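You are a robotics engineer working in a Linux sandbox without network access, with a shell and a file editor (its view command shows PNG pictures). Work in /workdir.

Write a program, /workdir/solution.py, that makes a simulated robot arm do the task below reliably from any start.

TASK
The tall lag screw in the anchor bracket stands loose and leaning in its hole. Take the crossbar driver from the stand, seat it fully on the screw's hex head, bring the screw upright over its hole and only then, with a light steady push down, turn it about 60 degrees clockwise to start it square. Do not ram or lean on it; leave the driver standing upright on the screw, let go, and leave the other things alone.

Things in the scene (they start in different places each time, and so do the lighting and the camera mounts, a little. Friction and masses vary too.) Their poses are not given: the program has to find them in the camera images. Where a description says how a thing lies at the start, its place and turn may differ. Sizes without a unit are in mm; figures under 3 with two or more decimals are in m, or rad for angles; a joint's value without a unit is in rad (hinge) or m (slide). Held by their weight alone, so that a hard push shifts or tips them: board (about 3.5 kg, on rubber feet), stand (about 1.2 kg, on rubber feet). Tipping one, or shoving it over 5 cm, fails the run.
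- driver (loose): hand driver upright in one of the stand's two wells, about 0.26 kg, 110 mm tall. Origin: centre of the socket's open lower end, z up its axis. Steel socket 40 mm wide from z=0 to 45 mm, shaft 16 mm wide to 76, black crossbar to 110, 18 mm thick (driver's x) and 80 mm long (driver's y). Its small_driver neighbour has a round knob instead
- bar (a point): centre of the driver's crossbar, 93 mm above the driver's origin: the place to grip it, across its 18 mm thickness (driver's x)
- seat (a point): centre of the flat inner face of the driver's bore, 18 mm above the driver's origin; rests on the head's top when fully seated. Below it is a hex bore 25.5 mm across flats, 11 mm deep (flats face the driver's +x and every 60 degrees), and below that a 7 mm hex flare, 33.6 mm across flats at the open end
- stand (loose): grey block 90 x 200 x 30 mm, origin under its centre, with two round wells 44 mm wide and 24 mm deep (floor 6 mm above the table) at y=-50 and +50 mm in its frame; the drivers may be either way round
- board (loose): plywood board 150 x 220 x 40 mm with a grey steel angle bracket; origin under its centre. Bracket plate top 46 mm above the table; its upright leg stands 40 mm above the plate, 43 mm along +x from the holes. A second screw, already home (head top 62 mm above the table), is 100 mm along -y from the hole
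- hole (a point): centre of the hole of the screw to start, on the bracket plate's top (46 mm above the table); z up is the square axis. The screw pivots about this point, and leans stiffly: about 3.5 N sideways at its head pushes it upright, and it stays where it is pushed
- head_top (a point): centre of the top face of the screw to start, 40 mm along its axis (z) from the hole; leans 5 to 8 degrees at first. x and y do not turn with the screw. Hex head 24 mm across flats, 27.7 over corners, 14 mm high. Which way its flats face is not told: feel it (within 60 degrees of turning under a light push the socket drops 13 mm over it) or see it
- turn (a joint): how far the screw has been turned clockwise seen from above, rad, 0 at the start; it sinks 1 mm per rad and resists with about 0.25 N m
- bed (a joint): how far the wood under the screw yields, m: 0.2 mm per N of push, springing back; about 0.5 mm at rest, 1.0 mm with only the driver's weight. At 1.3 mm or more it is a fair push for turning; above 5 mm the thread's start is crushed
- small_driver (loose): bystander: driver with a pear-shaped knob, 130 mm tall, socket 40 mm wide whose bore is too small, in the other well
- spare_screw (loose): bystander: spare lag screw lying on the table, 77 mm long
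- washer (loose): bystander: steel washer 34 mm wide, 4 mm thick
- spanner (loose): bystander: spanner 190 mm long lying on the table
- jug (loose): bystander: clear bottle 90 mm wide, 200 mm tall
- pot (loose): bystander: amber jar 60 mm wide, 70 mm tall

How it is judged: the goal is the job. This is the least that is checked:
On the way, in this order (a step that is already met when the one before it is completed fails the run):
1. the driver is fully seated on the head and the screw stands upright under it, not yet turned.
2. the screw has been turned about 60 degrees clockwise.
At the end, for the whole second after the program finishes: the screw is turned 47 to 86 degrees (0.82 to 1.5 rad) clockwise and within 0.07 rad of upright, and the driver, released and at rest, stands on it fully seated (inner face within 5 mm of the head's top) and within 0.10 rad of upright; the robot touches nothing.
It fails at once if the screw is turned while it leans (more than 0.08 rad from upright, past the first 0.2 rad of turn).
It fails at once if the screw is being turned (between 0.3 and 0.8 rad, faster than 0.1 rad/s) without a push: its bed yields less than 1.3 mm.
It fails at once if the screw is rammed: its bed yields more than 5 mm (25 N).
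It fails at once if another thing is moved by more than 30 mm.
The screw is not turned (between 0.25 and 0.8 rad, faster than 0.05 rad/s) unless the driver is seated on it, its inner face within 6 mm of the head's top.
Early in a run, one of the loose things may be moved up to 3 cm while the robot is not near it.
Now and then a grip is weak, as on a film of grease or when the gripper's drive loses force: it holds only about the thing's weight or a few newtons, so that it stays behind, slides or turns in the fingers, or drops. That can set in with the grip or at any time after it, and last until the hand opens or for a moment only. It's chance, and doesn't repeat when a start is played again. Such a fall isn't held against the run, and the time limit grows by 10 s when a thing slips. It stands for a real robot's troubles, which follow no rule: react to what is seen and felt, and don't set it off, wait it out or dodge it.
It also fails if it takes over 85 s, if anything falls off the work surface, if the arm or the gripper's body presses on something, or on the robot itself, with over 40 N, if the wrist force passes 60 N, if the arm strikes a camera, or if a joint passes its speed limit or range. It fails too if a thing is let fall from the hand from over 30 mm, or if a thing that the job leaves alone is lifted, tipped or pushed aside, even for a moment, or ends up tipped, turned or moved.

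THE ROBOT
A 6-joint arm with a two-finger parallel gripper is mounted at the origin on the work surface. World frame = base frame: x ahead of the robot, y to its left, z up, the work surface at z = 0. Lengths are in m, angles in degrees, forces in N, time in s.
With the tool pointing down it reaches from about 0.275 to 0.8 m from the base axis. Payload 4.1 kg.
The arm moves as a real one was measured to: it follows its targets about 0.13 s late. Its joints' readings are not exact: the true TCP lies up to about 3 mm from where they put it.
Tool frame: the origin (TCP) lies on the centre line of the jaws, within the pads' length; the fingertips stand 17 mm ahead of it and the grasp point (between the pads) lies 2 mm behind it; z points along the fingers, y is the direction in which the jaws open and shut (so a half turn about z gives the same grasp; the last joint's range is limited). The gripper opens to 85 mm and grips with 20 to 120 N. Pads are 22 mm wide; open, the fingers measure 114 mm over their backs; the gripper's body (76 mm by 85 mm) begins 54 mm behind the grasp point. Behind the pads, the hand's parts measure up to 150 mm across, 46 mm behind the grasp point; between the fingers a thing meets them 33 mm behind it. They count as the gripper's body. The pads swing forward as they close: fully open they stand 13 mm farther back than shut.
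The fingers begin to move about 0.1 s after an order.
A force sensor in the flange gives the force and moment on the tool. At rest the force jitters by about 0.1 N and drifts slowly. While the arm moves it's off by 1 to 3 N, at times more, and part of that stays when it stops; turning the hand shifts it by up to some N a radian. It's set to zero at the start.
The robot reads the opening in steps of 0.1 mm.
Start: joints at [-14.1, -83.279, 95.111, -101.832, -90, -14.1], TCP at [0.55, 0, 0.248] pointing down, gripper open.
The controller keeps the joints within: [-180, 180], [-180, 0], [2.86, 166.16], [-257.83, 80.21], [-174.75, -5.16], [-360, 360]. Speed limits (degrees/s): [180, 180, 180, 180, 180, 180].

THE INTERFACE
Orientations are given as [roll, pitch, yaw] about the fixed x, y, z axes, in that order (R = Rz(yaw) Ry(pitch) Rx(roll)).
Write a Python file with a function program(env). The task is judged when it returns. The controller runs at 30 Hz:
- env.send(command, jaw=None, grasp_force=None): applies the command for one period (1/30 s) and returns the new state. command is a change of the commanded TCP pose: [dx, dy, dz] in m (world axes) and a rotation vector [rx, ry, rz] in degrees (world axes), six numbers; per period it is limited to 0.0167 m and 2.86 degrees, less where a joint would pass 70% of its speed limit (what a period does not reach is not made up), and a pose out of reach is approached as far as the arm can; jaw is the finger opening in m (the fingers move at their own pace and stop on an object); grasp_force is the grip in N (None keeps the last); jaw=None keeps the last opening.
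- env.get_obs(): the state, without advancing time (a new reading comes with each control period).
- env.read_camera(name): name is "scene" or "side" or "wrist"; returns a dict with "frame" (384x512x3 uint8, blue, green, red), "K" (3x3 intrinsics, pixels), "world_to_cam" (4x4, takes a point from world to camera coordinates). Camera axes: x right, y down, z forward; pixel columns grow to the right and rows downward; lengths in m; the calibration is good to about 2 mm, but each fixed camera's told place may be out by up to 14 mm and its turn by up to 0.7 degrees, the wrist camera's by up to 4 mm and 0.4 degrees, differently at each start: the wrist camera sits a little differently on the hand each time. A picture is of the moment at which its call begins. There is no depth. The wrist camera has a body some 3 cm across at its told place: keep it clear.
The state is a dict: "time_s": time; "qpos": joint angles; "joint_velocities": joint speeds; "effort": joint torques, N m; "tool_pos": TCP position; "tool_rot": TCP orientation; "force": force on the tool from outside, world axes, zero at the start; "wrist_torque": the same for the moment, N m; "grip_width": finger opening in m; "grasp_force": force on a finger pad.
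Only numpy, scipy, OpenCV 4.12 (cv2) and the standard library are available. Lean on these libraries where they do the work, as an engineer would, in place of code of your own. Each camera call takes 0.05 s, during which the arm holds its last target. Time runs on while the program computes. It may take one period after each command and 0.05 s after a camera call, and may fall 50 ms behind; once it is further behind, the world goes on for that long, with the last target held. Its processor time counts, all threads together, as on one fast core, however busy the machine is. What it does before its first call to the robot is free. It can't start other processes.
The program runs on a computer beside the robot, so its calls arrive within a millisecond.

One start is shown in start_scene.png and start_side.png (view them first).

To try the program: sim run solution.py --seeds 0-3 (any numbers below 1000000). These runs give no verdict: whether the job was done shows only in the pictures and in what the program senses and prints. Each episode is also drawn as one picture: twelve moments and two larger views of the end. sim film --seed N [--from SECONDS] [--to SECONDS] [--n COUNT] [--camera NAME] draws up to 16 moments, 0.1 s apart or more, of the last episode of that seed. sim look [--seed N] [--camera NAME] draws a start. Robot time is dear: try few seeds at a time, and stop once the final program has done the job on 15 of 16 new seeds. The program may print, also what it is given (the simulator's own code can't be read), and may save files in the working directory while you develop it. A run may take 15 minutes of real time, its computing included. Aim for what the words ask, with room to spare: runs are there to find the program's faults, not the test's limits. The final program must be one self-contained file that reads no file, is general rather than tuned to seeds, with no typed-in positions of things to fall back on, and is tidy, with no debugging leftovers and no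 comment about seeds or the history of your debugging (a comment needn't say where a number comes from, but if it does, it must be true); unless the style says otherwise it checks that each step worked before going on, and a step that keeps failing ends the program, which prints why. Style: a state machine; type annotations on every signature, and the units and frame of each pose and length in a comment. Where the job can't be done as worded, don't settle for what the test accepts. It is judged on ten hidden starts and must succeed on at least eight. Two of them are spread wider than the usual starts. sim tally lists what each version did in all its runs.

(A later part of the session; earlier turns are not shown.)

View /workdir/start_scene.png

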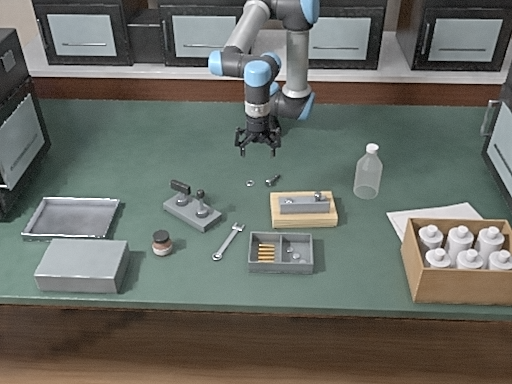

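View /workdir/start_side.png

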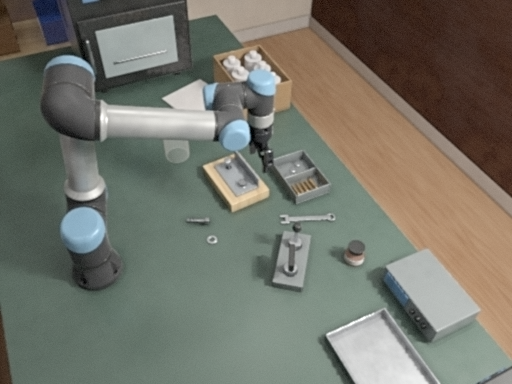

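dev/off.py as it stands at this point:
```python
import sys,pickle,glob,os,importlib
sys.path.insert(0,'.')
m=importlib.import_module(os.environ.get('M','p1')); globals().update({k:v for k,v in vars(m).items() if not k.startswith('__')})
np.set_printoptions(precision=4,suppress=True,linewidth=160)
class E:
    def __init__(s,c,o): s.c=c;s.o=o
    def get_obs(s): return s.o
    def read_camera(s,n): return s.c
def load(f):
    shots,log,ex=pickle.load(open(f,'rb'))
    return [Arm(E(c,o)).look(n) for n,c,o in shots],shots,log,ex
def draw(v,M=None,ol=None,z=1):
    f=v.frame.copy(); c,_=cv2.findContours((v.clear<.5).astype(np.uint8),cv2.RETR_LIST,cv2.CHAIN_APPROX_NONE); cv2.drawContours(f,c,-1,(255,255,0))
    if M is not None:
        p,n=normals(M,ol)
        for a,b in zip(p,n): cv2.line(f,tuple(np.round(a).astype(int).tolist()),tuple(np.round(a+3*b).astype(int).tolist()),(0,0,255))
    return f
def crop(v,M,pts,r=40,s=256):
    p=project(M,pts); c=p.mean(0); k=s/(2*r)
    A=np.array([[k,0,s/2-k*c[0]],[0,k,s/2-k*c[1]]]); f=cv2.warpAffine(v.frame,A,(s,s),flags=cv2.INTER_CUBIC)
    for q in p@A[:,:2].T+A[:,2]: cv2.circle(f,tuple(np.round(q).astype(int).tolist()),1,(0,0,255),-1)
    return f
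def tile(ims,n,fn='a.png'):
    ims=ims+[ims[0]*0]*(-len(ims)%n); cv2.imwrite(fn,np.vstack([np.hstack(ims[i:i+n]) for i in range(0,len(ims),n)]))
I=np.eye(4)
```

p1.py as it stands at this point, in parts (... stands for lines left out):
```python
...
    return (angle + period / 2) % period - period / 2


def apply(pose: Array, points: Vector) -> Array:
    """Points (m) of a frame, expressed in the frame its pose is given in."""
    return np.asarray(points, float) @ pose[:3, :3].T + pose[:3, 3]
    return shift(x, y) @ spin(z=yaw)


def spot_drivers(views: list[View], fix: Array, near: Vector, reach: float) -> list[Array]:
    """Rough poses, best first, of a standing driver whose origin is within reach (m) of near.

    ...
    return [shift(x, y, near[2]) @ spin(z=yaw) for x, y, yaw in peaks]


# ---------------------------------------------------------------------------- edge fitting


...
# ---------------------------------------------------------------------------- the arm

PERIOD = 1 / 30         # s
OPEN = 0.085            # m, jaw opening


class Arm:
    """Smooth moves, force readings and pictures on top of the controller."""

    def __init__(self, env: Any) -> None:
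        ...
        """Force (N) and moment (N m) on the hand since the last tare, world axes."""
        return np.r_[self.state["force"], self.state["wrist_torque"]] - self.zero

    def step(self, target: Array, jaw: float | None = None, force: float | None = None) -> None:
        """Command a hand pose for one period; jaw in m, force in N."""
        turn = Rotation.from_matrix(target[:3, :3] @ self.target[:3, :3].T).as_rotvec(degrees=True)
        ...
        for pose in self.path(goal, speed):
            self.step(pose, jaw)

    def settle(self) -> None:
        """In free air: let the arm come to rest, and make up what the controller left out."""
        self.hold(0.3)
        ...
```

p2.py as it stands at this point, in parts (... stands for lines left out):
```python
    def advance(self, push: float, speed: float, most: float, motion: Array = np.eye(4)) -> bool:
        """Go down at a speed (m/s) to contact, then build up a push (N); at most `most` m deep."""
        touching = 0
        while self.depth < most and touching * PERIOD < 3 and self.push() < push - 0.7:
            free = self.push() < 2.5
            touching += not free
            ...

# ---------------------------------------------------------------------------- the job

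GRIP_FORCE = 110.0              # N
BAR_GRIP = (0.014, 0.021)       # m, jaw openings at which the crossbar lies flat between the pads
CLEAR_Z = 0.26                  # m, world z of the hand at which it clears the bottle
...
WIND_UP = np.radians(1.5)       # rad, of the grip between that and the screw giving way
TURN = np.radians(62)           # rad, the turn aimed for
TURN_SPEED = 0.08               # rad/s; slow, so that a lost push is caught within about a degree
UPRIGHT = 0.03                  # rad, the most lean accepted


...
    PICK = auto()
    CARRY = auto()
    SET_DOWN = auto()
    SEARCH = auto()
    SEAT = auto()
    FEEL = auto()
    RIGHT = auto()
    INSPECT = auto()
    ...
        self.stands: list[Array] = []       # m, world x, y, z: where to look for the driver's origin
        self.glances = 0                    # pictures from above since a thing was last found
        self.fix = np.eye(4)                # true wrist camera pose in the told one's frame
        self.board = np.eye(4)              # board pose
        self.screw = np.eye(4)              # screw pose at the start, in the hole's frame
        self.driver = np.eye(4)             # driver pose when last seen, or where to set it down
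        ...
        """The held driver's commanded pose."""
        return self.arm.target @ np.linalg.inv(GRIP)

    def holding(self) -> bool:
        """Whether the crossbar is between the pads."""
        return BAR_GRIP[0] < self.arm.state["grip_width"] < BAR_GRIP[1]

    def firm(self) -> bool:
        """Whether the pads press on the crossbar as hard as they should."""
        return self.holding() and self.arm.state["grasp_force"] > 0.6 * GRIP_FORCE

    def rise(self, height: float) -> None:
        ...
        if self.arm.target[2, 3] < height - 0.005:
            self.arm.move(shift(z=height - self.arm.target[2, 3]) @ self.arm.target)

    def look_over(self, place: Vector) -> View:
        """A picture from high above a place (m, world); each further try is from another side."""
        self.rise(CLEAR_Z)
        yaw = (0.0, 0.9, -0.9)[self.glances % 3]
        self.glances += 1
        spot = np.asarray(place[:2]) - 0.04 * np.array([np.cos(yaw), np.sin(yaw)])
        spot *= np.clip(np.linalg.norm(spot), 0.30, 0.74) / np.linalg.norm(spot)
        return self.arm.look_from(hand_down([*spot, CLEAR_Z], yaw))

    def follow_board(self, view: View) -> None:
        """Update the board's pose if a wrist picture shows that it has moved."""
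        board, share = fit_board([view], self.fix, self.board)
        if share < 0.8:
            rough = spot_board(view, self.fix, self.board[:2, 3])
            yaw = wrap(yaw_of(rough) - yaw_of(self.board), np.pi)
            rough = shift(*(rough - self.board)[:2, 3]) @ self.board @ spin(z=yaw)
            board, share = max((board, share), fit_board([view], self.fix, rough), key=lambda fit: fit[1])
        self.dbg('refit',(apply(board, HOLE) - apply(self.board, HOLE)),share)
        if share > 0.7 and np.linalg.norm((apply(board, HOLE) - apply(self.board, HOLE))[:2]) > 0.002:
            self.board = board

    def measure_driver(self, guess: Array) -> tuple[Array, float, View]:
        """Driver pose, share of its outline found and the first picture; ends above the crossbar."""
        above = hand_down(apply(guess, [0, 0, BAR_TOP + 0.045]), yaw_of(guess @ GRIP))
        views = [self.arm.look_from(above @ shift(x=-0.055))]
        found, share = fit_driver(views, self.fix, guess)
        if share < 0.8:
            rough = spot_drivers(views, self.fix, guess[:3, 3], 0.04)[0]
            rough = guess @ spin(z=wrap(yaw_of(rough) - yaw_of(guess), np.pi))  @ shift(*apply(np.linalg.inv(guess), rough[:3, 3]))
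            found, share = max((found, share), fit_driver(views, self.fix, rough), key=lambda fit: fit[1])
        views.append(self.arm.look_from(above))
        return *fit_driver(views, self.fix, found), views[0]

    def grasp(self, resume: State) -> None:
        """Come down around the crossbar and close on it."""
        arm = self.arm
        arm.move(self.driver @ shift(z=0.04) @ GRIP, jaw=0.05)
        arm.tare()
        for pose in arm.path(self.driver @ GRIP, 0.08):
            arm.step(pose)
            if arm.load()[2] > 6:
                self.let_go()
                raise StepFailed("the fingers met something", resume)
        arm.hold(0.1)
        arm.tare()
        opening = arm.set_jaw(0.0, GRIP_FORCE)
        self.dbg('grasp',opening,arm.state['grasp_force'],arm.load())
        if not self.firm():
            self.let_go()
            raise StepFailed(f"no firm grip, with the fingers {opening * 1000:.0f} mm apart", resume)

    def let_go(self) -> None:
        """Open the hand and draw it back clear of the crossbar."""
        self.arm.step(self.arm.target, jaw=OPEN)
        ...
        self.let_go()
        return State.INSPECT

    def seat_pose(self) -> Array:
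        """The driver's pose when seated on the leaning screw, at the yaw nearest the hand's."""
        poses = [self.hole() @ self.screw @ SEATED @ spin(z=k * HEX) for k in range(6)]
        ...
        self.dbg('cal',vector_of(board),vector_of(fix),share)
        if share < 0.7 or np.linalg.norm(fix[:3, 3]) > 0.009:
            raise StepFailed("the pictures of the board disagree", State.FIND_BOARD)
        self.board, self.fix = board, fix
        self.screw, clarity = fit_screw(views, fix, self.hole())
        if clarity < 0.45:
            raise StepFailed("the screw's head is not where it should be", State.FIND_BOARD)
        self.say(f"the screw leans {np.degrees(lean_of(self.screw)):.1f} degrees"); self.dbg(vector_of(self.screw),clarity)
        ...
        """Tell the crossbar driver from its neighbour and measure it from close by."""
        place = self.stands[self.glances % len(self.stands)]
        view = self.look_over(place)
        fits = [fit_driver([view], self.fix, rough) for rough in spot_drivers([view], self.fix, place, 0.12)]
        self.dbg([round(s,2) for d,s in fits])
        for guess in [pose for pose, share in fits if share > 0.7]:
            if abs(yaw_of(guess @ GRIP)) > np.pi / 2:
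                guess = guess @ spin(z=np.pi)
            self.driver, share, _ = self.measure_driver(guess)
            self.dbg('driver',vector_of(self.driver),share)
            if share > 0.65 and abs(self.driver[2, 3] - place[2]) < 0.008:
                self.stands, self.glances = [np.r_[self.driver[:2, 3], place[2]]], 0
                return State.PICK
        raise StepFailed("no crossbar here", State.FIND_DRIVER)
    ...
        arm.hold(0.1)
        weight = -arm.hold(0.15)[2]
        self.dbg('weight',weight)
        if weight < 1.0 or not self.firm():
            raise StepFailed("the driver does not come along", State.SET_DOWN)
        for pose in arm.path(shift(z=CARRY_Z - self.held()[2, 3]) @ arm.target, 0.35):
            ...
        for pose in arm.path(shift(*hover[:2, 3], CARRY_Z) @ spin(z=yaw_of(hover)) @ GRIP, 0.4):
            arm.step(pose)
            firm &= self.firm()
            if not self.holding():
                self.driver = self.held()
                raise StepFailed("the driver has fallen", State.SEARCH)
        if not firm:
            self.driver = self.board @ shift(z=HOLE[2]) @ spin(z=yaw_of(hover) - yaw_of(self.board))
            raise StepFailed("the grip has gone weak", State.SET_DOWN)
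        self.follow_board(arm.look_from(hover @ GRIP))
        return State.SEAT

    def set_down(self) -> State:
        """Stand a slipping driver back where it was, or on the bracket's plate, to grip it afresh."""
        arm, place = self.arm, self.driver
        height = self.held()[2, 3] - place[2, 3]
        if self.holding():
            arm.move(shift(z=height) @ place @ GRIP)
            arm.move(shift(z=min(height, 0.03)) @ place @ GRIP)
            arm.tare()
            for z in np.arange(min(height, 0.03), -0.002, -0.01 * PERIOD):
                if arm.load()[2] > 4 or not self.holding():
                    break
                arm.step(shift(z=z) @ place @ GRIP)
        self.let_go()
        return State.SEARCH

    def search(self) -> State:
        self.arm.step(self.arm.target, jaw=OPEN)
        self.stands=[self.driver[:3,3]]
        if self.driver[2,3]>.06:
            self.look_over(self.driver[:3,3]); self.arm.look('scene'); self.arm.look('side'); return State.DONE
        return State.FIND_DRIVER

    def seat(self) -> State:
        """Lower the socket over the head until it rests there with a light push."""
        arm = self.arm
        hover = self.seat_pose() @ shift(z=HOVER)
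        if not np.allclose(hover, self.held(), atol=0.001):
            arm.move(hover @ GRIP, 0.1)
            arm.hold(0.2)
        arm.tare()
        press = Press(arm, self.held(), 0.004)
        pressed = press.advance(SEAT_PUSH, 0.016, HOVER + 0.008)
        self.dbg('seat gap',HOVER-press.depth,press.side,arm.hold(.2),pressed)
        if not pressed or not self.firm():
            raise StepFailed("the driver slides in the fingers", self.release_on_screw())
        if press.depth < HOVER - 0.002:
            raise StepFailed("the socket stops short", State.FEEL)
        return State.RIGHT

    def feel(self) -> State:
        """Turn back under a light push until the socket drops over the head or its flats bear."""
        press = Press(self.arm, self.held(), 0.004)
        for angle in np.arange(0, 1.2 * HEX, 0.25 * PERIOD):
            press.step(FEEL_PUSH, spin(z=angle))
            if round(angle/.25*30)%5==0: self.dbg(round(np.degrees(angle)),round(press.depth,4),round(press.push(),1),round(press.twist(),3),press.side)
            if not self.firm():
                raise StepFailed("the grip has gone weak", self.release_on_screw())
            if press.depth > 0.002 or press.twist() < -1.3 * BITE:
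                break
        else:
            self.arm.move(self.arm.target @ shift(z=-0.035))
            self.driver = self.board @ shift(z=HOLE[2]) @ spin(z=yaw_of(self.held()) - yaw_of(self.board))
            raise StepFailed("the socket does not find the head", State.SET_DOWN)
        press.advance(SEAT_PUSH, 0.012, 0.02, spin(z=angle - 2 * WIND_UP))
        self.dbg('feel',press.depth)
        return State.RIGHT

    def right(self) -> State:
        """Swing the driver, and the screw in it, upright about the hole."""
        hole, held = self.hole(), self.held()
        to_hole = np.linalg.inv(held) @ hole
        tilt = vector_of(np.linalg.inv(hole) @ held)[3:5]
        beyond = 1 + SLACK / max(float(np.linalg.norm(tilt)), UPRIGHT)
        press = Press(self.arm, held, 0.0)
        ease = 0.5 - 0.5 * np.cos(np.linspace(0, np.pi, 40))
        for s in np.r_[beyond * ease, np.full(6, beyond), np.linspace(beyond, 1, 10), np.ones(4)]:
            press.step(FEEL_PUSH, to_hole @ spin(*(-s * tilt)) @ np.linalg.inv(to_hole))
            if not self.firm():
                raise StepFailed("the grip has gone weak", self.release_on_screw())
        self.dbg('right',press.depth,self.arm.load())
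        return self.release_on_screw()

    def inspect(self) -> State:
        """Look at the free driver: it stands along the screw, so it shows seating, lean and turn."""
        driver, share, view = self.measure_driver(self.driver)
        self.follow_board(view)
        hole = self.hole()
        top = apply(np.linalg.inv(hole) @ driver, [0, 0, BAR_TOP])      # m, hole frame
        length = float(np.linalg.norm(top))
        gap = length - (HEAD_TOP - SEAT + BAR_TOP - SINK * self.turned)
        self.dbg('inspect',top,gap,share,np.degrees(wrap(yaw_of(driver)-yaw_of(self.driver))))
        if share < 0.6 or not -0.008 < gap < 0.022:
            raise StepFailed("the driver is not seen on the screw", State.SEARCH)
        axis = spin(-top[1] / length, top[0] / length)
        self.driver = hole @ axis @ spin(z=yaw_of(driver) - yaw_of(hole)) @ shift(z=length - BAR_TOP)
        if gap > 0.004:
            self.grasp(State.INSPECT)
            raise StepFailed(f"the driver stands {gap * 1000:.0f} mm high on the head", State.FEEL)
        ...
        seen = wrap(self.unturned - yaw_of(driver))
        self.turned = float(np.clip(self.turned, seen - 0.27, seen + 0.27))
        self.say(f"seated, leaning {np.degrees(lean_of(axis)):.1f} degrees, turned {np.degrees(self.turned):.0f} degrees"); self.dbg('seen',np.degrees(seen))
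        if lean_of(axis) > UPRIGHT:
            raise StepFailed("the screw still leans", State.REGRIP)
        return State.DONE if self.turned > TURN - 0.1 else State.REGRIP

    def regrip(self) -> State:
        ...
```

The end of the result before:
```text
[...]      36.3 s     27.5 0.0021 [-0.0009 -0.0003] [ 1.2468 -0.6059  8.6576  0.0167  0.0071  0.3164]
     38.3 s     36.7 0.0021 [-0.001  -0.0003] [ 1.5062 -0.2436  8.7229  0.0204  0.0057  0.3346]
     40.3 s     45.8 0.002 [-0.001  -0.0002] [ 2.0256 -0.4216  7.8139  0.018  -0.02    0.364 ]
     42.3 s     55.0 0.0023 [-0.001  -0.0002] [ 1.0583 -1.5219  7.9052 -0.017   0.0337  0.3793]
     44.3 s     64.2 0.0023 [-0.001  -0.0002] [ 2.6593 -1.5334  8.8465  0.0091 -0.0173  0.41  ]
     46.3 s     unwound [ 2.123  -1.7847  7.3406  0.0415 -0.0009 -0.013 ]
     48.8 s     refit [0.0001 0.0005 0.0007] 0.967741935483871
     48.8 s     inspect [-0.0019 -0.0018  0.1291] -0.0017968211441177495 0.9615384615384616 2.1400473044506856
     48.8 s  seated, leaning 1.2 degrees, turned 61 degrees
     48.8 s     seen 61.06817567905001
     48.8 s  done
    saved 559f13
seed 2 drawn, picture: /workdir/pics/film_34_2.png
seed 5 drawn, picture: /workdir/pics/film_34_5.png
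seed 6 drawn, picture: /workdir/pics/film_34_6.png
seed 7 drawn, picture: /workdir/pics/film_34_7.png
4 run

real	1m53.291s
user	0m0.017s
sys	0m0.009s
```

```bash
cd /workdir; cat > dev/o5.py <<'E'
from off import *
V,shots,log,ex=load('data/r_c82823.pkl');fix=ex['fix']
print([(i,round(s[2]['time_s'],1)) for i,s in enumerate(shots)])
ims=[]
def c(v,d):
    d,sh=fit_driver([v],fix,d);print(vector_of(d),sh);M=v.matrix(fix)@d;ims.append(crop(v,M,bar_outline(M).points,100,512))
d=pose_of([.6003,-.3924,.006,0,0,-.4684])
for i in (7,8): c(V[i],d)
for i in (14,15,16,17): c(V[i],ex['driver'])
tile(ims,3)
for o in log:
    if 55.7<o['time_s']<56.3: print(round(o['time_s'],2),o['force'].round(1),o['wrist_torque'].round(3),round(o['grip_width']*1000,1),round(o['grasp_force']))
E
python3 dev/o5.py
```

View /workdir/a.png

```text
[(0, 0.0), (1, 0.1), (2, 1.5), (3, 2.4), (4, 4.3), (5, 6.2), (6, 8.1), (7, 11.6), (8, 13.3), (9, 14.6), (10, 15.3), (11, 21.3), (12, 28.6), (13, 29.4), (14, 51.6), (15, 52.4), (16, 56.6), (17, 57.3), (18, 63.0), (19, 63.8)]
[ 0.6029 -0.3934  0.006   0.      0.     -0.4767] 0.6923076923076923
[ 0.6013 -0.3927  0.006   0.      0.     -0.4787] 0.7435897435897436
[ 0.5443  0.1733  0.0655 -0.0117 -0.0113 -1.3275] 0.9230769230769231
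[ 0.5457  0.1734  0.0661 -0.0117 -0.0113 -1.3276] 0.9859154929577465
[ 0.5445  0.1735  0.062  -0.0117 -0.0113 -1.3276] 1.0
[ 0.5436  0.1728  0.0663 -0.0117 -0.0113 -1.3277] 0.9859154929577465
55.73 [-0.5  2.7 -0.3] [ 0.048  0.038 -0.044] 85.0 0
55.77 [-0.6  0.9  0.5] [ 0.059  0.032 -0.041] 85.0 0
55.8 [-1.8  0.5  1.4] [ 0.025  0.058 -0.05 ] 85.0 0
55.83 [0.4 1.6 1.6] [ 0.042  0.024 -0.037] 85.0 0
55.87 [-1.1  1.6  1.8] [ 0.025  0.053 -0.048] 85.0 0
55.9 [-1.6  0.7  1.2] [ 0.039  0.038 -0.047] 85.0 0
55.93 [-1.1  1.7  1.2] [ 0.058 -0.016 -0.052] 85.0 0
55.97 [0.4 1.4 1.4] [ 0.066 -0.091 -0.035] 85.0 0
56.0 [0.4 2.8 0.5] [ 0.108 -0.113 -0.051] 85.0 0
56.03 [0.5 1.7 0.8] [ 0.103 -0.153 -0.034] 85.0 0
56.07 [-0.3  2.4  0.7] [ 0.082 -0.145 -0.029] 85.0 0
56.1 [-1.3  1.  -0. ] [ 0.061 -0.08  -0.049] 85.0 0
56.13 [-1.3  0.5  0.6] [ 0.043 -0.022 -0.038] 85.0 0
56.17 [-1.4  0.7  2.2] [ 0.002  0.036 -0.052] 85.0 0
56.2 [-0.5 -1.2  0.3] [-0.014  0.077 -0.031] 85.0 0
56.23 [ 0.2 -0.   0.3] [-0.015  0.104 -0.01 ] 85.0 0
56.27 [-1.8 -0.8  2.4] [-0.04   0.197 -0.043] 85.0 0
```

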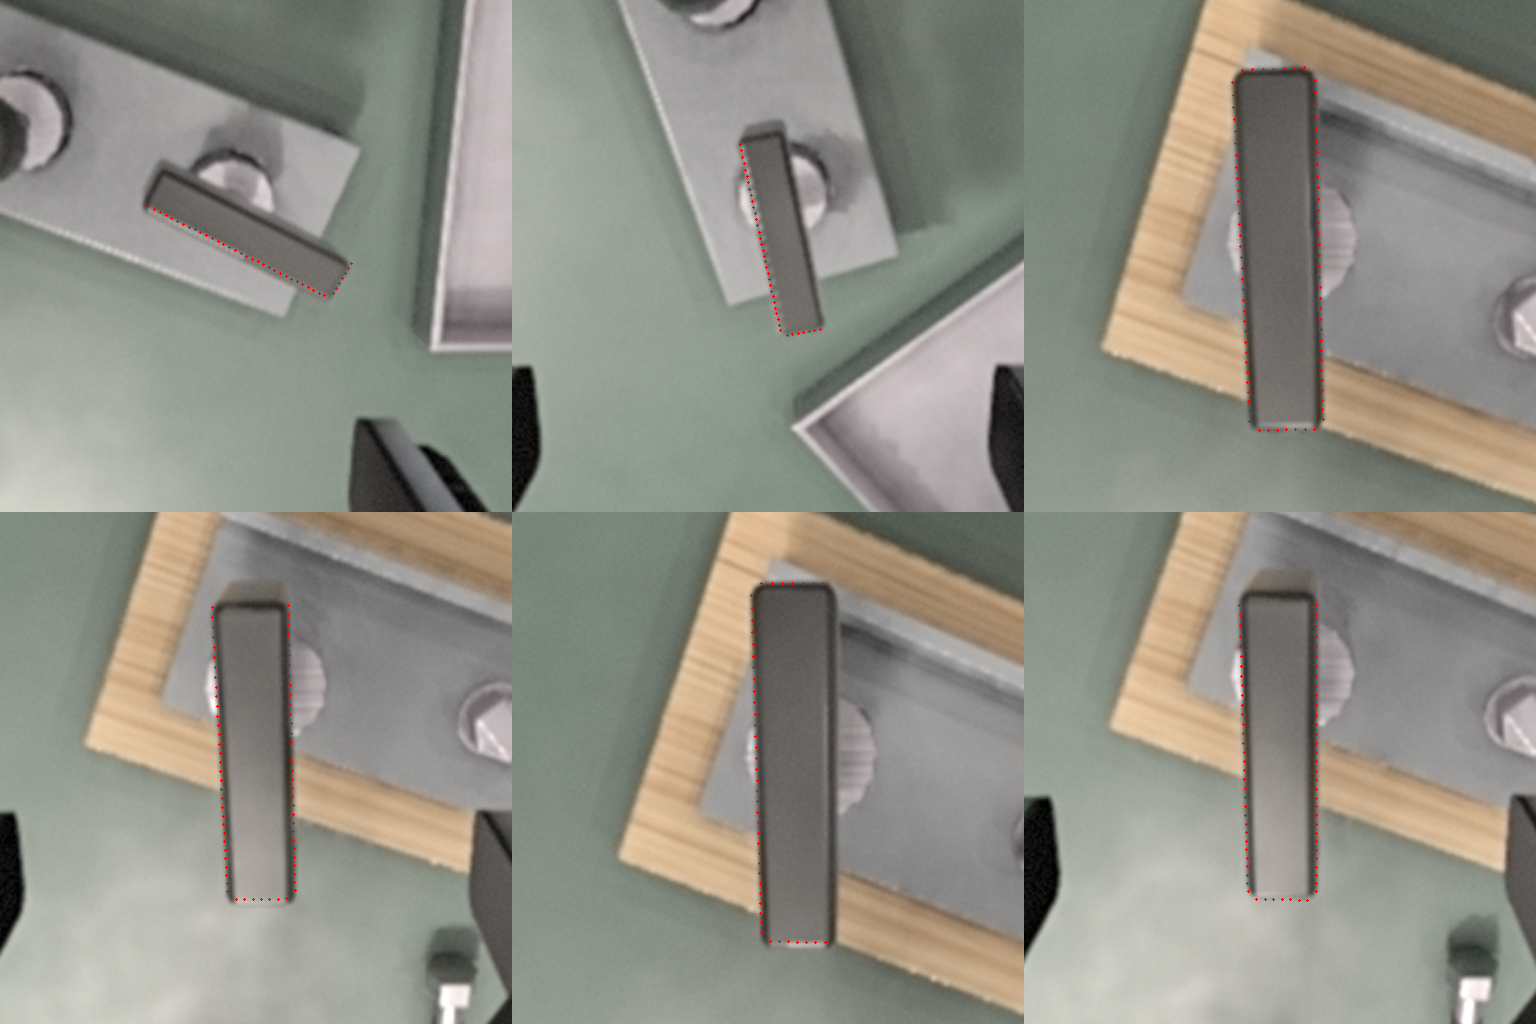

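```bash
cd /workdir; python3 - <<'E'
s=open('p1.py').read()
s=s.replace('''# ---------------------------------------------------------------------------- edge fitting''','''def spot_fallen(view: View, fix: Array, near: Vector, reach: float) -> tuple[Array, float]:
    """[x, y (m, world), heading to the crossbar] of the socket of a driver lying on the mat.

    Also returns how well (up to 1) a T with bare mat around it fits there.
    """
    grid = Grid(near, reach, 0.003)
    yaws = np.radians(np.arange(-180, 180, 7.5))
    grey = grid.warp(np.where(view.clear > 0, greyness(view.frame), 0.3).astype(np.float32), view.matrix(fix), 0.018)
    # Rectangles as (size, centre), m, along and across the driver from the middle of its socket.
    solid = [((0.043, 0.038), (0, 0)), ((0.032, 0.076), (0.070, 0))]
    bare = [((0.012, 0.040), (-0.031, 0)), ((0.012, 0.070), (0.096, 0))]
    for side in (-1, 1):
        bare += [((0.040, 0.014), (0, side * 0.030)), ((0.022, 0.022), (0.038, side * 0.024)),
                 ((0.030, 0.012), (0.070, side * 0.048))]
    scores = np.array([np.min([grid.mean(grey, size, yaw, at) for size, at in solid], 0)
                       - np.mean([grid.mean(grey, size, yaw, at) for size, at in bare], 0) for yaw in yaws])
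    return grid.peaks(scores, yaws, 0.05, 1)[0], float(scores.max())


# ---------------------------------------------------------------------------- edge fitting''')
s=s.replace('''OPEN = 0.085            # m, jaw opening
''','''OPEN = 0.085            # m, jaw opening
GRIP_FORCE = 110.0      # N
BAR_GRIP = (0.014, 0.021)       # m, jaw openings at which the crossbar lies flat between the pads
SOCKET_GRIP = (0.035, 0.044)    # m, the same for the socket
''')
s=s.replace('''    def step(self, target''','''    def holding(self, openings: Vector = BAR_GRIP) -> bool:
        """Whether the fingers have stopped within a range of openings (m)."""
        return openings[0] < self.state["grip_width"] < openings[1]

    def firm(self) -> bool:
        """Whether the pads press on the crossbar as hard as they should."""
        return self.holding() and self.state["grasp_force"] > 0.6 * GRIP_FORCE

    def step(self, target''')
s=s.replace('''    def settle(self)''','''    def probe(self, goal: Array, speed: float, limit: float) -> bool:
        """Ease toward a hand pose (peak speed, m/s); stops and is true if an upward force passes limit (N)."""
        self.tare()
        for pose in self.path(goal, speed):
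            self.step(pose)
            if self.load()[2] > limit:
                self.step(self.pose())
                return True
        return False

    def settle(self)''')
open('p1.py','w').write(s)

s=open('p2.py').read()
def rep(a,b,n=1):
    global s
    assert s.count(a)>=1,a
    s=s.replace(a,b)
def block(a,b,new):
    global s
    i=s.index(a); j=s.index(b,i); s=s[:i]+new+s[j:]
block('GRIP_FORCE = 110','CLEAR_Z','')
block('    def holding','    def rise','')
rep('self.firm()','self.arm.firm()'); rep('self.holding()','self.arm.holding()')
rep("while self.depth < most and touching * PERIOD < 3 and self.push() < push - 0.7:","while self.arm.holding() and self.depth < most and touching * PERIOD < 3 and self.push() < push - 0.7:")
rep('''UPRIGHT = 0.03                  # rad, the most lean accepted''','''UPRIGHT = 0.03                  # rad, the most lean at which the screw is turned
UPRIGHT_AFTER = 0.045           # rad, the most lean it is left with
SLANT = np.radians(25)          # rad, of the hand toward the crossbar when it takes a fallen driver''')
rep("    SEARCH = auto()\n","    SEARCH = auto()\n    STAND_UP = auto()\n")
rep('''        self.board = np.eye(4)              # board pose''','''        self.eye = np.zeros(3)              # m, true wrist camera position in the hand frame
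        self.board = np.eye(4)              # board pose''')
rep("        self.board, self.fix = board, fix\n","        self.board, self.fix = board, fix\n        self.eye = (np.linalg.inv(arm.pose()) @ views[-1].camera @ fix)[:3, 3]\n")
rep('''def look_over(self, place: Vector) -> View:
        """A picture from high above a place (m, world); each further try is from another side."""''','''def look_over(self, place: Vector, height: float = CLEAR_Z) -> View:
        """A picture from a height above a place (m, world); each further try is from another side."""''')
rep("hand_down([*spot, CLEAR_Z], yaw)","hand_down([*spot, height], yaw)")
block('    def measure_driver','    def let_go','''    def measure_driver(self, guess: Array) -> tuple[Array, float, View]:
        """Driver pose, share of its outline found and the first picture; ends above the crossbar."""
        above = hand_down(apply(guess, [0, 0, BAR_TOP + 0.045]), yaw_of(guess @ GRIP)) @ shift(y=-self.eye[1])
        views = [self.arm.look_from(above @ shift(x=-0.8 * self.eye[0]))]
        found, share = fit_driver(views, self.fix, guess)
        if share < 0.8:
            rough = nearest(guess, spot_drivers(views[0], self.fix, guess[:3, 3], 0.04)[0])
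            found, share = max((found, share), fit_driver(views, self.fix, rough), key=lambda fit: fit[1])
        views.append(self.arm.look_from(above))
        return *fit_driver(views, self.fix, found), views[0]

    def grasp(self, resume: State) -> None:
        """Come down around the crossbar and close on it."""
        arm = self.arm
        arm.move(self.driver @ shift(z=0.04) @ GRIP, jaw=0.05)
        if arm.probe(self.driver @ GRIP, 0.08, 6):
            self.let_go()
            raise StepFailed("the fingers met something", resume)
        arm.hold(0.1)
        arm.tare()
        opening = arm.set_jaw(0.0, GRIP_FORCE)
        self.dbg('grasp',opening,arm.state['grasp_force'],arm.load())
        if not arm.firm():
            self.let_go()
            raise StepFailed(f"no firm grip, with the fingers {opening * 1000:.0f} mm apart", resume)

''')
block('''            rough = spot_board(view, self.fix, self.board[:2, 3])''','''            board, share = max(''','''            rough = nearest(self.board, spot_board(view, self.fix, self.board[:2, 3]))
''')
rep('''    def seat_pose''','''    def plate_pose(self) -> Array:
        """The driver's pose, at its present yaw, when standing on the plate between the screws."""
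        return self.board @ shift(z=HOLE[2]) @ spin(z=yaw_of(self.held()) - yaw_of(self.board))

    def seat_pose''')
rep("spot_drivers([view], self.fix, place, 0.12)","spot_drivers(view, self.fix, place, 0.12)")
rep("if share > 0.7]","if share > 0.55]")
rep("abs(self.driver[2, 3] - place[2]) < 0.008","abs(self.driver[2, 3] - place[2]) < 0.013")
rep("self.stands, self.glances = [np.r_[self.driver[:2, 3], place[2]]], 0","self.stands, self.glances = [self.driver[:3, 3]], 0")
rep("if weight < 1.0 or","if weight < 1.5 or")
rep("self.driver = self.board @ shift(z=HOLE[2]) @ spin(z=yaw_of(hover) - yaw_of(self.board))","self.driver = self.plate_pose()")
rep("self.driver = self.board @ shift(z=HOLE[2]) @ spin(z=yaw_of(self.held()) - yaw_of(self.board))","self.driver = self.plate_pose()")
block('    def set_down','    def seat(','''    def set_down(self) -> State:
        """Stand a slipping driver back where it was, or on the bracket's plate, to grip it afresh."""
        arm, place = self.arm, self.driver
        height = self.held()[2, 3] - place[2, 3]
        if arm.holding():
            arm.move(shift(z=height) @ place @ GRIP)
            arm.move(shift(z=min(height, 0.028)) @ place @ GRIP)
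        if arm.holding():
            arm.probe(shift(z=-0.002) @ place @ GRIP, 0.015, 3.5)
        self.let_go()
        return State.SEARCH

    def search(self) -> State:
        """Find out where a driver that has left the hand is: on the screw, lying or standing."""
        self.arm.step(self.arm.target, jaw=OPEN)
        place = self.driver[:3, 3]
        view = self.look_over(place, CLEAR_Z + 0.1)
        self.glances = 0
        seated = self.hole() @ SEATED
        if np.linalg.norm(place[:2] - seated[:2, 3]) < 0.05:
            rough = nearest(self.driver, spot_drivers(view, self.fix, seated[:3, 3], 0.025)[0])
            found, share = fit_driver([view], self.fix, rough)
            self.dbg('on screw?',share)
            if share > 0.7:
                self.driver = found
                return State.INSPECT
        fallen, match = spot_fallen(view, self.fix, place, 0.3)
        self.dbg('fallen?',fallen,match)
        if match > 0.55:
            self.driver = shift(*fallen[:2])
            return State.STAND_UP
        self.stands = [np.r_[place[:2], z] for z in (WELL_FLOOR, (STAND_TOP + HOLE[2]) / 2)]
        if abs(place[2] - HOLE[2]) < 0.01:
            self.stands.reverse()
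        return State.FIND_DRIVER

    def stand_up(self) -> State:
        """Take a fallen driver by its socket, tip it upright and stand it where it lay."""
        arm, place = self.arm, self.driver[:3, 3]
        (x, y, heading), match = spot_fallen(self.look_over(place), self.fix, place, 0.16)
        self.glances = 0
        self.dbg('fallen',x,y,heading,match)
        if match < 0.55:
            raise StepFailed("no driver lies here", State.SEARCH)

        def hand(z: float, yaw: float, slant: float) -> Array:
            """Hand pose over the socket at a world z (m), its body slanted toward yaw (rad)."""
            return shift(x, y, z) @ spin(z=yaw) @ spin(y=slant) @ spin(x=np.pi)

        # The driver is tipped with the hand's body away from the base, where the wrist has room.
        inward = heading + wrap(np.arctan2(y, x) + np.pi - heading)
        tipped, high = SLANT - np.pi / 2, 0.2
        arm.move(hand(high, heading, SLANT), jaw=0.065)
        arm.move(hand(0.075, heading, SLANT))
        blocked = arm.probe(hand(0.022, heading, SLANT), 0.05, 6)
        if not blocked:
            arm.set_jaw(0.0, GRIP_FORCE)
        self.dbg('socket',blocked,arm.state['grip_width'])
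        if arm.holding(SOCKET_GRIP):
            arm.move(hand(high - 0.04, heading, SLANT))
            arm.move(hand(high - 0.04, inward, SLANT))
            arm.move(hand(high - 0.04, inward, tipped))
            arm.move(hand(0.036, inward, tipped))
            arm.hold(0.2)
            r=arm.probe(hand(0.014, inward, tipped), 0.015, 3.5)
            self.dbg('placed',r,arm.target[:3,3],arm.state['qpos'])
        stood = arm.holding(SOCKET_GRIP)
        self.let_go()
        self.rise(CLEAR_Z)
        last = yaw_of(arm.target)
        unwound = np.radians(arm.state["qpos"][0] - arm.state["qpos"][5])
        last += round((unwound - last) / (2 * np.pi)) * 2 * np.pi
        arm.move(hand(CLEAR_Z, 0.7 * last, 0.0))
        self.driver = shift(x, y)
        if not stood:
            raise StepFailed("the socket is not in the hand", State.SEARCH)
        self.stands = [self.driver[:3, 3]]
        return State.FIND_DRIVER

''')
rep('''        arm.tare()
        press = Press(arm, self.held(), 0.004)
        pressed''','''        arm.tare()
        press = Press(arm, self.held(), 0.004)
        pressed''')
rep('''            raise StepFailed("the driver slides in the fingers", self.release_on_screw())''','''            self.driver = self.seat_pose()
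            self.let_go()
            raise StepFailed("the driver slides in the fingers", State.INSPECT)''')
rep("not -0.008 < gap < 0.022","not -0.012 < gap < 0.022")
rep("if gap > 0.004:","if gap > 0.003:")
rep('''        if lean_of(axis) > UPRIGHT:
            raise StepFailed("the screw still leans", State.REGRIP)
        return State.DONE if self.turned > TURN - 0.1 else State.REGRIP''','''        finished = self.turned > TURN - 0.1
        if lean_of(axis) > (UPRIGHT_AFTER if finished else UPRIGHT):
            raise StepFailed("the screw still leans", State.REGRIP)
        return State.DONE if finished else State.REGRIP''')
open('p2.py','w').write(s)

s=open('p1.py').read()
rep('''def apply(''','''def nearest(pose: Array, rough: Array) -> Array:
    """A pose moved to a rough one's position and yaw, the yaw taken up to a half turn."""
    return shift(*(rough - pose)[:3, 3]) @ pose @ spin(z=wrap(yaw_of(rough) - yaw_of(pose), np.pi))


def apply(''')
block('def spot_drivers','def spot_fallen','''def spot_drivers(view: View, fix: Array, near: Vector, reach: float) -> list[Array]:
    """Rough poses, best first, of a standing driver whose origin is within reach (m) of near.

    The crossbar is told by its four edges, since glare can make its top as bright as the stand.
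    """
    grid = Grid(near, reach + 0.045, 0.0015)
    yaws = np.radians(np.arange(-90, 90, 6))
    dark, grey, clear = (grid.warp(image, view.matrix(fix), near[2] + BAR_TOP) for image in
                         (cv2.GaussianBlur(darkness(view.frame), (0, 0), 1), greyness(view.frame), view.clear))
    gy, gx = np.gradient(dark) * clear
    (thick, long), scores = BAR_SIZE, []
    for yaw in yaws:
        across = np.tanh(abs(gx * np.cos(yaw) + gy * np.sin(yaw)) / 0.05)
        along = np.tanh(abs(gy * np.cos(yaw) - gx * np.sin(yaw)) / 0.05)
        sides = [grid.mean(across - 0.5 * along, (0.003, long), yaw, (s * thick / 2, 0)) for s in (-1, 1)]
        ends = [grid.mean(along - 0.5 * across, (thick, 0.003), yaw, (0, s * long / 2)) for s in (-1, 1)]
        scores.append(2 * np.minimum(*sides) + (sum(ends) + grid.mean(grey - across, (0.008, 0.07), yaw)) / 2)
    rows, cols = np.indices(dark.shape) * grid.cell - grid.reach
    peaks = grid.peaks(np.array(scores) - 10 * (np.hypot(rows, cols) > reach), yaws, 0.025, 3)
    return [shift(x, y, near[2]) @ spin(z=yaw) for x, y, yaw in peaks]


''')
open('p1.py','w').write(s)
E
cat > dev/tail_feel.py <<'E'

class J(Job):
    def measure_screw(s):
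        r=super().measure_screw(); s.true=s.screw; s.screw=s.screw@spin(z=np.radians(25 if s.board[1,3]>.2 else -22)); return r
def program(env):
    np.set_printoptions(precision=4,suppress=True,linewidth=200)
    env=Rec(env); j=J(env)
    try:
        j.run()
        a=j.arm
        j.grasp(State.DONE); a.move(shift(z=.04)@a.target,.03); j.rise(.25)
        h=j.hole()[:3,3]; yw=yaw_of(a.target)
        V=[a.look_from(hand_down([h[0],h[1],.2],yw+d)@shift(-.07)) for d in (0,1.5)]
        sc,cl=fit_screw(V,j.fix,j.hole())
        print('AFTER lean',np.degrees(lean_of(sc)),vector_of(sc),'turn',60+np.degrees(wrap(yaw_of(j.true)-yaw_of(sc),HEX)),cl)
    finally: env.save('f',dict(fix=j.fix,board=j.board,screw=j.screw,driver=j.driver))
E
cat > dev/tail_fall.py <<'E'

class J(Job):
    once=True
    def carry(s):
        if not s.once: return super().carry()
        s.once=False; a=s.arm
        n,c,o=s.arm.env.shots[0]; g=Grid((.5,0),.4,.005)
        m=g.warp(greyness(c['frame'])+woodness(c['frame']),c['K']@c['world_to_cam'][:3],.0)<.7
        D=cv2.distanceTransform(m.astype(np.uint8),cv2.DIST_L2,3)*.005
        r,cc=np.indices(D.shape)*.005-.4; mid=(s.driver[:2,3]+s.board[:2,3])/2
        sc=np.minimum(D,.09)-.15*np.hypot(cc+.5-mid[0],r-mid[1])-(cc+.5<.36); k=np.unravel_index(sc.argmax(),sc.shape)
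        p=np.array([cc[k]+.5,r[k]]); rng=np.random.default_rng(int(s.arm.env.h,16)); yaw=rng.uniform(-1.5,1.5); sg=rng.choice([-1,1])
        print('topple at',p,D[k],yaw,sg)
        P=shift(*p,0)@spin(z=yaw-np.pi/2)@shift(-sg*.04,0,.022)@spin(y=sg*.6)
        a.move(shift(*p,.15)@spin(z=yaw-np.pi/2)@GRIP); a.move(shift(z=.05)@P@GRIP); a.move(P@GRIP); a.hold(.2); s.let_go(); s.driver=shift(*p,.15)
        raise StepFailed('toppled',State.SEARCH)
def program(env):
    np.set_printoptions(precision=4,suppress=True,linewidth=200)
    env=Rec(env); j=J(env)
    try: j.run()
    finally: env.save('d',dict(fix=j.fix,board=j.board,screw=j.screw,driver=j.driver))
E
cat p1.py p2.py dev/rec.py dev/tail_feel.py > dev/run_feel.py; cat p1.py p2.py dev/rec.py dev/tail_fall.py > dev/run_fall.py; sim run dev/run_feel.py --seeds 9,12 | grep -v refit;  sim run dev/run_fall.py --seeds 8,10 | grep -v refit
```

```text
seed 9: ran (65.52 s, 0.8 s of it while the program computed)
  peaks (forces smoothed over 0.04 s; joint_speed as a share of its limit): {'wrist_N': 7.91, 'joint_speed': 0.45}
  printed:
      8.8 s     cal [ 0.5351  0.2612  0.0005 -0.0017 -0.0001 -0.3549] [-0.0013  0.0001  0.0013 -0.      0.0002  0.0003] 0.99
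      8.8 s  the screw leans 6.8 degrees
      8.8 s     [ 0.      0.      0.      0.0225 -0.1165  0.2566] 0.8687054514884949
     12.5 s     [1.0, 0.39, 0.51]
     15.3 s     driver [ 0.5144 -0.3691  0.0028  0.      0.     -2.7546] 0.9102564102564102
     17.5 s     grasp 0.016871999999999998 107.0453417301178 [-0.648  -0.4422  2.2233  0.1127  0.3331  0.0017]
     18.0 s     weight 3.0534061930025858
     25.1 s     seat gap 0.005337174350184493 [-0.  0.] [-3.0156 -0.7525  7.835  -0.1702  0.466  -0.0233] True
     25.1 s  SEAT failed: the socket stops short
     25.1 s     0 -0.0001 8.3 -0.001 [-0. -0.]
     25.2 s     2 -0.0004 7.6 -0.032 [-0.0002 -0.0001]
     25.4 s     5 -0.0006 7.1 -0.022 [-0.0002 -0.0001]
     25.6 s     7 -0.0008 6.1 -0.011 [-0.0003 -0.0001]
     25.8 s     10 -0.0009 5.3 -0.016 [-0.0003 -0.0001]
     25.9 s     12 -0.0009 3.9 0.008 [-0.0003 -0.0001]
     26.1 s     14 -0.0009 4.6 -0.009 [-0.0003 -0.0001]
     26.2 s     17 -0.0009 4.5 0.004 [-0.0003 -0.0001]
     26.4 s     19 -0.0009 4.1 -0.012 [-0.0003 -0.0001]
     26.6 s     21 -0.0009 3.7 -0.008 [-0.0003 -0.    ]
     26.8 s     24 -0.0009 2.2 0.013 [-0.0003 -0.    ]
     26.9 s     26 -0.0006 1.1 0.019 [-0.0002 -0.    ]
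     27.1 s     29 -0.0003 0.6 -0.012 [-0.0002  0.    ]
     27.2 s     31 0.0001 0.3 0.011 [-0.0001  0.    ]
     27.4 s     33 0.0004 -0.3 -0.019 [-0.0001  0.    ]
     27.6 s     36 0.0008 0.3 -0.006 [-0.0001  0.    ]
     27.8 s     38 0.0012 0.2 -0.012 [-0.0001  0.    ]
     27.9 s     41 0.0016 0.2 -0.003 [-0.0002  0.    ]
     28.1 s     43 0.0019 -0.1 0.013 [-0.0001  0.    ]
     29.0 s     feel 0.01137937630762345
     31.0 s     right -0.0012776489061030111 [ 0.8286 -0.3145  3.5257 -0.4393 -0.0811 -0.029 ]
     33.4 s     inspect [-0.0012 -0.0028  0.1299] -0.002095292267581511 0.9859154929577465 -1.1238236463714655
     33.4 s  seated, leaning 1.3 degrees, turned 0 degrees
     33.4 s     seen 0.0
     35.5 s     grasp 0.016871999999999998 107.09220886230469 [-0.6705 -0.0815  0.6449 -0.0737  0.0894  0.0079]
     38.5 s     9.2 0.0023 [-0.0006 -0.0003] [-1.2736 -0.0846  7.6621 -0.0146  0.0097  0.0353]
     39.5 s     bite 14.209353319244443
     40.5 s     18.3 0.0023 [-0.0006 -0.0004] [-1.9427 -0.4751  9.0989  0.0015 -0.0118  0.2793]
     42.5 s     27.5 0.0024 [-0.0006 -0.0004] [-1.8125 -0.6372  7.9147 -0.0052  0.0026  0.2914]
     44.5 s     36.7 0.0027 [-0.0007 -0.0004] [-2.3868 -0.6312  8.4056 -0.0117  0.0195  0.2943]
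     46.5 s     45.8 0.0026 [-0.0006 -0.0004] [-3.2331 -0.7506  7.6979 -0.0101  0.0102  0.3302]
     48.5 s     55.0 0.0027 [-0.0007 -0.0004] [-3.3549 -0.6971  7.8339 -0.0012  0.0012  0.3364]
     50.5 s     64.2 0.0029 [-0.0007 -0.0005] [-3.0387 -0.7271  8.6099  0.0029  0.0047  0.3565]
     52.5 s     73.3 0.0029 [-0.0007 -0.0005] [-3.7521 -0.1476  7.0056  0.0007 -0.0043  0.3397]
     54.1 s     unwound [-4.721  -0.1306  8.7631  0.0554 -0.0125 -0.0002]
     56.7 s     inspect [-0.0006 -0.0026  0.1296] -0.0012763876615451697 0.9436619718309859 0.23345489784568108
     56.7 s  seated, leaning 1.2 degrees, turned 61 degrees
     56.7 s     seen 70.62815483529128
     56.7 s  done
     58.8 s     grasp 0.016724 107.09911108016968 [-0.7766  0.2959  1.4717 -0.0319  0.0981  0.0072]
    AFTER lean 1.2609078073252902 [ 0.      0.      0.      0.0213 -0.0054  0.1541] turn 65.90231396625323 0.8203247785568237
    saved dd9815
seed 12: ran (69.48 s, 0.79 s of it while the program computed)
  peaks (forces smoothed over 0.04 s; joint_speed as a share of its limit): {'wrist_N': 8.58, 'joint_speed': 0.54}
  printed:
      8.5 s     cal [ 0.5332  0.2441  0.0006  0.0014 -0.0009 -0.0399] [0.0002 0.0011 0.0027 0.0027 0.0037 0.0007] 0.989247311827957
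      8.5 s  the screw leans 6.7 degrees
      8.5 s     [ 0.      0.      0.      0.045  -0.107   0.7646] 0.8198884129524231
     11.4 s     [0.83, 0.48, 0.17]
     14.3 s     driver [ 0.5282 -0.092   0.0045  0.      0.     -0.3164] 0.8309859154929577
     16.4 s     grasp 0.016871999999999998 107.03214168548584 [-0.42    0.1616  2.5703  0.0902  0.25    0.002 ]
     16.9 s     weight 2.0353821095678573
     22.6 s     seat gap 0.006943050927135305 [-0.0001  0.    ] [-3.2294 -1.2744  7.6945 -0.2249  0.8556  0.0161] True
     22.6 s  SEAT failed: the socket stops short
     22.6 s     0 -0.0001 8.6 0.018 [-0. -0.]
     22.8 s     2 -0.0004 7.9 -0.014 [-0.0003 -0.0001]
     23.0 s     5 -0.0006 6.9 -0.012 [-0.0004 -0.0001]
     23.1 s     7 -0.0008 6.0 0.002 [-0.0005 -0.0001]
     23.3 s     10 -0.0009 5.5 0.01 [-0.0006 -0.0001]
     23.5 s     12 -0.001 4.5 0.0 [-0.0006 -0.0001]
     23.6 s     14 -0.001 3.0 -0.018 [-0.0006 -0.0001]
     23.8 s     17 -0.0009 3.9 0.0 [-0.0006 -0.0002]
     24.0 s     19 -0.0009 4.2 0.003 [-0.0006 -0.0002]
     24.1 s     21 -0.0008 3.1 0.005 [-0.0006 -0.0001]
     24.3 s     24 -0.0006 1.2 0.023 [-0.0006 -0.0001]
     24.5 s     26 -0.0003 1.0 0.049 [-0.0005 -0.0001]
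     24.6 s     29 0.0001 1.4 0.006 [-0.0005 -0.0001]
     24.8 s     31 0.0004 0.7 -0.003 [-0.0005 -0.0001]
     25.0 s     33 0.0007 -0.6 0.008 [-0.0005 -0.0001]
     25.1 s     36 0.0011 -0.1 -0.006 [-0.0005 -0.0001]
     25.3 s     38 0.0015 -0.3 0.021 [-0.0005 -0.0001]
     25.5 s     41 0.0019 0.7 0.011 [-0.0005 -0.0001]
     26.4 s     feel 0.011049657263472377
     28.4 s     right -0.0009915593523869613 [ 0.4595 -1.5628  4.1001 -0.4175 -0.2363  0.001 ]
     30.8 s     inspect [-0.0024 -0.0031  0.1286] -0.0033771134884663656 1.0 -1.1722751000721754
     30.8 s  seated, leaning 1.8 degrees, turned 0 degrees
     30.8 s     seen 0.0
     30.8 s  INSPECT failed: the screw still leans
     32.9 s     grasp 0.016871999999999998 107.09320664405823 [-0.1448 -0.0441  0.2661 -0.0362  0.0756 -0.0038]
     34.9 s     right 0.0014325527617326604 [-0.717  -0.0328  3.5903 -0.1315  0.1903  0.0025]
     37.3 s     inspect [-0.0021 -0.0014  0.1286] -0.0033546028521172777 1.0 -0.7338865090407819
     37.3 s  seated, leaning 1.1 degrees, turned 0 degrees
     37.3 s     seen 0.733866623527313
     39.3 s     grasp 0.016871999999999998 107.09330677986145 [-0.2208 -0.5964  1.4316  0.0253  0.0224  0.0146]
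     42.6 s     9.2 0.0025 [-0.0006 -0.0002] [-0.5636 -0.2155  8.3953 -0.0038  0.0019  0.0129]
     43.6 s     bite 13.750987083139782
     44.6 s     18.3 0.0026 [-0.0008 -0.0005] [-0.3096 -0.2941  8.2811 -0.0409  0.0323  0.2442]
     46.6 s     27.5 0.0026 [-0.0008 -0.0005] [-1.2563 -0.4609  8.7699  0.0138 -0.016   0.2649]
     48.6 s     36.7 0.0027 [-0.0008 -0.0005] [-1.0436  0.028   8.603   0.0026  0.0372  0.2583]
     50.6 s     45.8 0.0029 [-0.0009 -0.0004] [-0.8328 -0.7126  8.0358  0.0222  0.0377  0.3086]
     52.6 s     55.0 0.0031 [-0.001  -0.0004] [-0.8725 -0.3655  8.3041  0.0102  0.0424  0.3142]
     54.6 s     64.2 0.0031 [-0.001  -0.0004] [-1.682  -0.943   8.2056  0.013   0.011   0.3257]
     56.6 s     73.3 0.0032 [-0.001  -0.0003] [-2.001   0.1736  8.6602  0.0025 -0.0227  0.3547]
     58.2 s     unwound [-1.6197 -0.7421  7.9377  0.0153 -0.004  -0.018 ]
     60.7 s     inspect [-0.0025 -0.0015  0.1282] -0.002730004568624128 1.0 0.21091879011304135
     60.7 s  seated, leaning 1.3 degrees, turned 61 degrees
     60.7 s     seen 70.92608967790235
     60.7 s  done
     62.8 s     grasp 0.016871999999999998 107.0840048789978 [-0.1331 -0.0677  0.4982 -0.0035  0.1283 -0.0124]
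    AFTER lean 1.5791782409228596 [ 0.      0.      0.      0.0202 -0.0187  0.869 ] turn 54.148844160038394 0.833798348903656
    saved 40fc96
seed 9 drawn, picture: /workdir/pics/film_36_9.png
seed 12 drawn, picture: /workdir/pics/film_36_12.png
2 run
seed 8: ran (62.45 s, 4.55 s of it while the program computed)
  peaks (forces smoothed over 0.04 s; joint_speed as a share of its limit): {'wrist_N': 5.11, 'joint_speed': 0.5}
  printed:
      8.3 s     cal [ 0.5443  0.1998  0.0004  0.0019 -0.0009 -0.0019] [ 0.0019 -0.0016  0.0005  0.0001 -0.0023 -0.0008] 0.9906542056074766
      8.3 s  the screw leans 5.6 degrees
      8.3 s     [ 0.      0.      0.      0.0166 -0.0968  0.2449] 0.8822231888771057
     11.5 s     [1.0, 0.59, 0.28]
     14.8 s     driver [ 0.4976 -0.2923  0.0044  0.      0.     -0.0102] 0.9859154929577465
     16.9 s     grasp 0.016871999999999998 107.04332113265991 [-0.3097  0.8027  2.2002  0.1505  0.0492 -0.0214]
     17.4 s     weight 4.132805508430122
    topple at [ 0.52  -0.045] 0.10505 -0.9035528379465145 1
     23.1 s  CARRY failed: toppled
     25.2 s     fallen? [ 0.523  -0.045  -2.4871] 0.44208359718322754
     26.8 s     [0.67, 0.24, 0.69]
     29.5 s     driver [ 0.4774 -0.103  -0.0169  0.      0.     -2.4747] 0.48717948717948717
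     31.4 s     driver [ 0.5122 -0.1473 -0.0017  0.      0.      1.6583] 0.08823529411764706
     31.4 s  FIND_DRIVER failed: no crossbar here
     35.1 s     [0.61, 0.97, 0.54]
     38.8 s     driver [ 0.4951 -0.1039  0.0482  0.      0.     -2.4792] 0.38461538461538464
     40.5 s     driver [ 0.6713 -0.0989 -0.0074  0.      0.     -2.3021] 0.6666666666666666
     40.5 s  FIND_DRIVER failed: no crossbar here
     42.1 s     [0.63, 0.88, 0.28]
     45.5 s     driver [ 0.4858 -0.0944 -0.0133  0.      0.     -2.4689] 0.06521739130434782
     48.4 s     driver [ 0.6537 -0.0912  0.0059  0.      0.     -2.2739] 0.4358974358974359
     48.4 s  FIND_DRIVER failed: no crossbar here
     50.1 s     [0.61, 0.5, 0.36]
     52.7 s     driver [ 0.495  -0.1082  0.0443  0.      0.     -2.4862] 0.41025641025641024
     52.7 s  FIND_DRIVER failed: no crossbar here
     55.6 s     [0.76, 0.67, 0.46]
     59.3 s     driver [ 0.4776 -0.101  -0.0142  0.      0.     -2.4735] 0.48717948717948717
     61.1 s     driver [ 0.6544 -0.0815 -0.0205  0.      0.     -2.3039] 0.4647887323943662
     61.1 s  FIND_DRIVER failed: no crossbar here
     61.1 s  giving up: FIND_DRIVER keeps failing
    saved 6c2786
seed 10: ran (69.99 s, 4.88 s of it while the program computed)
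  peaks (forces smoothed over 0.04 s; joint_speed as a share of its limit): {'wrist_N': 4.84, 'joint_speed': 0.52}
  printed:
      8.8 s     cal [ 0.5288  0.2503 -0.0004 -0.0022 -0.0045 -0.4495] [ 0.003  -0.001  -0.0016  0.0039  0.0018  0.0002] 1.0
      8.8 s  the screw leans 6.6 degrees
      8.8 s     [ 0.      0.      0.      0.026  -0.1123  0.3769] 0.8860049247741699
     12.1 s     [1.0, 0.5, 0.36]
     15.3 s     driver [ 0.5579 -0.1866  0.0033  0.      0.     -0.115 ] 0.9577464788732394
     17.3 s     grasp 0.016871999999999998 107.06273317337036 [-0.0384 -0.4355  1.8673  0.1085  0.0689 -0.0051]
     17.8 s     weight 4.4087329787714715
    topple at [0.545 0.03 ] 0.100275 -0.9209309988874348 1
     23.4 s  CARRY failed: toppled
     25.6 s     fallen? [ 0.545   0.033  -2.4871] 0.44030463695526123
     27.2 s     [0.82, 0.52, 0.61]
     29.6 s     driver [ 0.5037  0.1502  0.0019  0.      0.     -2.0173] 0.6666666666666666
     31.8 s     grasp 0.0 0.0 [-0.1155  0.0066 -0.1757  0.0044 -0.0101  0.    ]
     32.8 s  PICK failed: no firm grip, with the fingers 0 mm apart
     34.1 s     [0.54, 0.46, 0.77]
     36.8 s     driver [ 0.5214  0.0105 -0.0067  0.      0.      2.103 ] 0.2608695652173913
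     36.8 s  FIND_DRIVER failed: no crossbar here
     39.8 s     [0.78, 0.7, 0.3]
     43.0 s     driver [ 0.5012  0.1545  0.0272  0.      0.     -2.0071] 0.359375
     46.1 s     driver [ 0.5568  0.1845 -0.0675  0.      0.     -0.4416] 0.6794871794871795
     46.1 s  FIND_DRIVER failed: no crossbar here
     49.3 s     [0.41, 0.54, 0.87]
     53.3 s     driver [ 0.5573  0.1865 -0.0614  0.      0.     -0.4474] 0.782608695652174
     53.3 s  FIND_DRIVER failed: no crossbar here
     55.5 s     [0.41, 0.58, 0.77]
     57.6 s     driver [ 0.51    0.148   0.02    0.      0.     -2.0195] 0.38028169014084506
     59.4 s     driver [ 0.5213  0.0107 -0.0065  0.      0.      2.1009] 0.2608695652173913
     59.4 s  FIND_DRIVER failed: no crossbar here
     62.4 s     [0.8, 0.8, 0.33]
     65.6 s     driver [ 0.5153  0.148   0.0288  0.      0.     -2.0054] 0.38028169014084506
     68.6 s     driver [ 0.5565  0.1845 -0.068   0.      0.     -0.4439] 0.6410256410256411
     68.6 s  FIND_DRIVER failed: no crossbar here
     68.6 s  giving up: FIND_DRIVER keeps failing
    saved c96139
seed 8 drawn, picture: /workdir/pics/film_38_8.png
seed 10 drawn, picture: /workdir/pics/film_38_10.png
2 run
```

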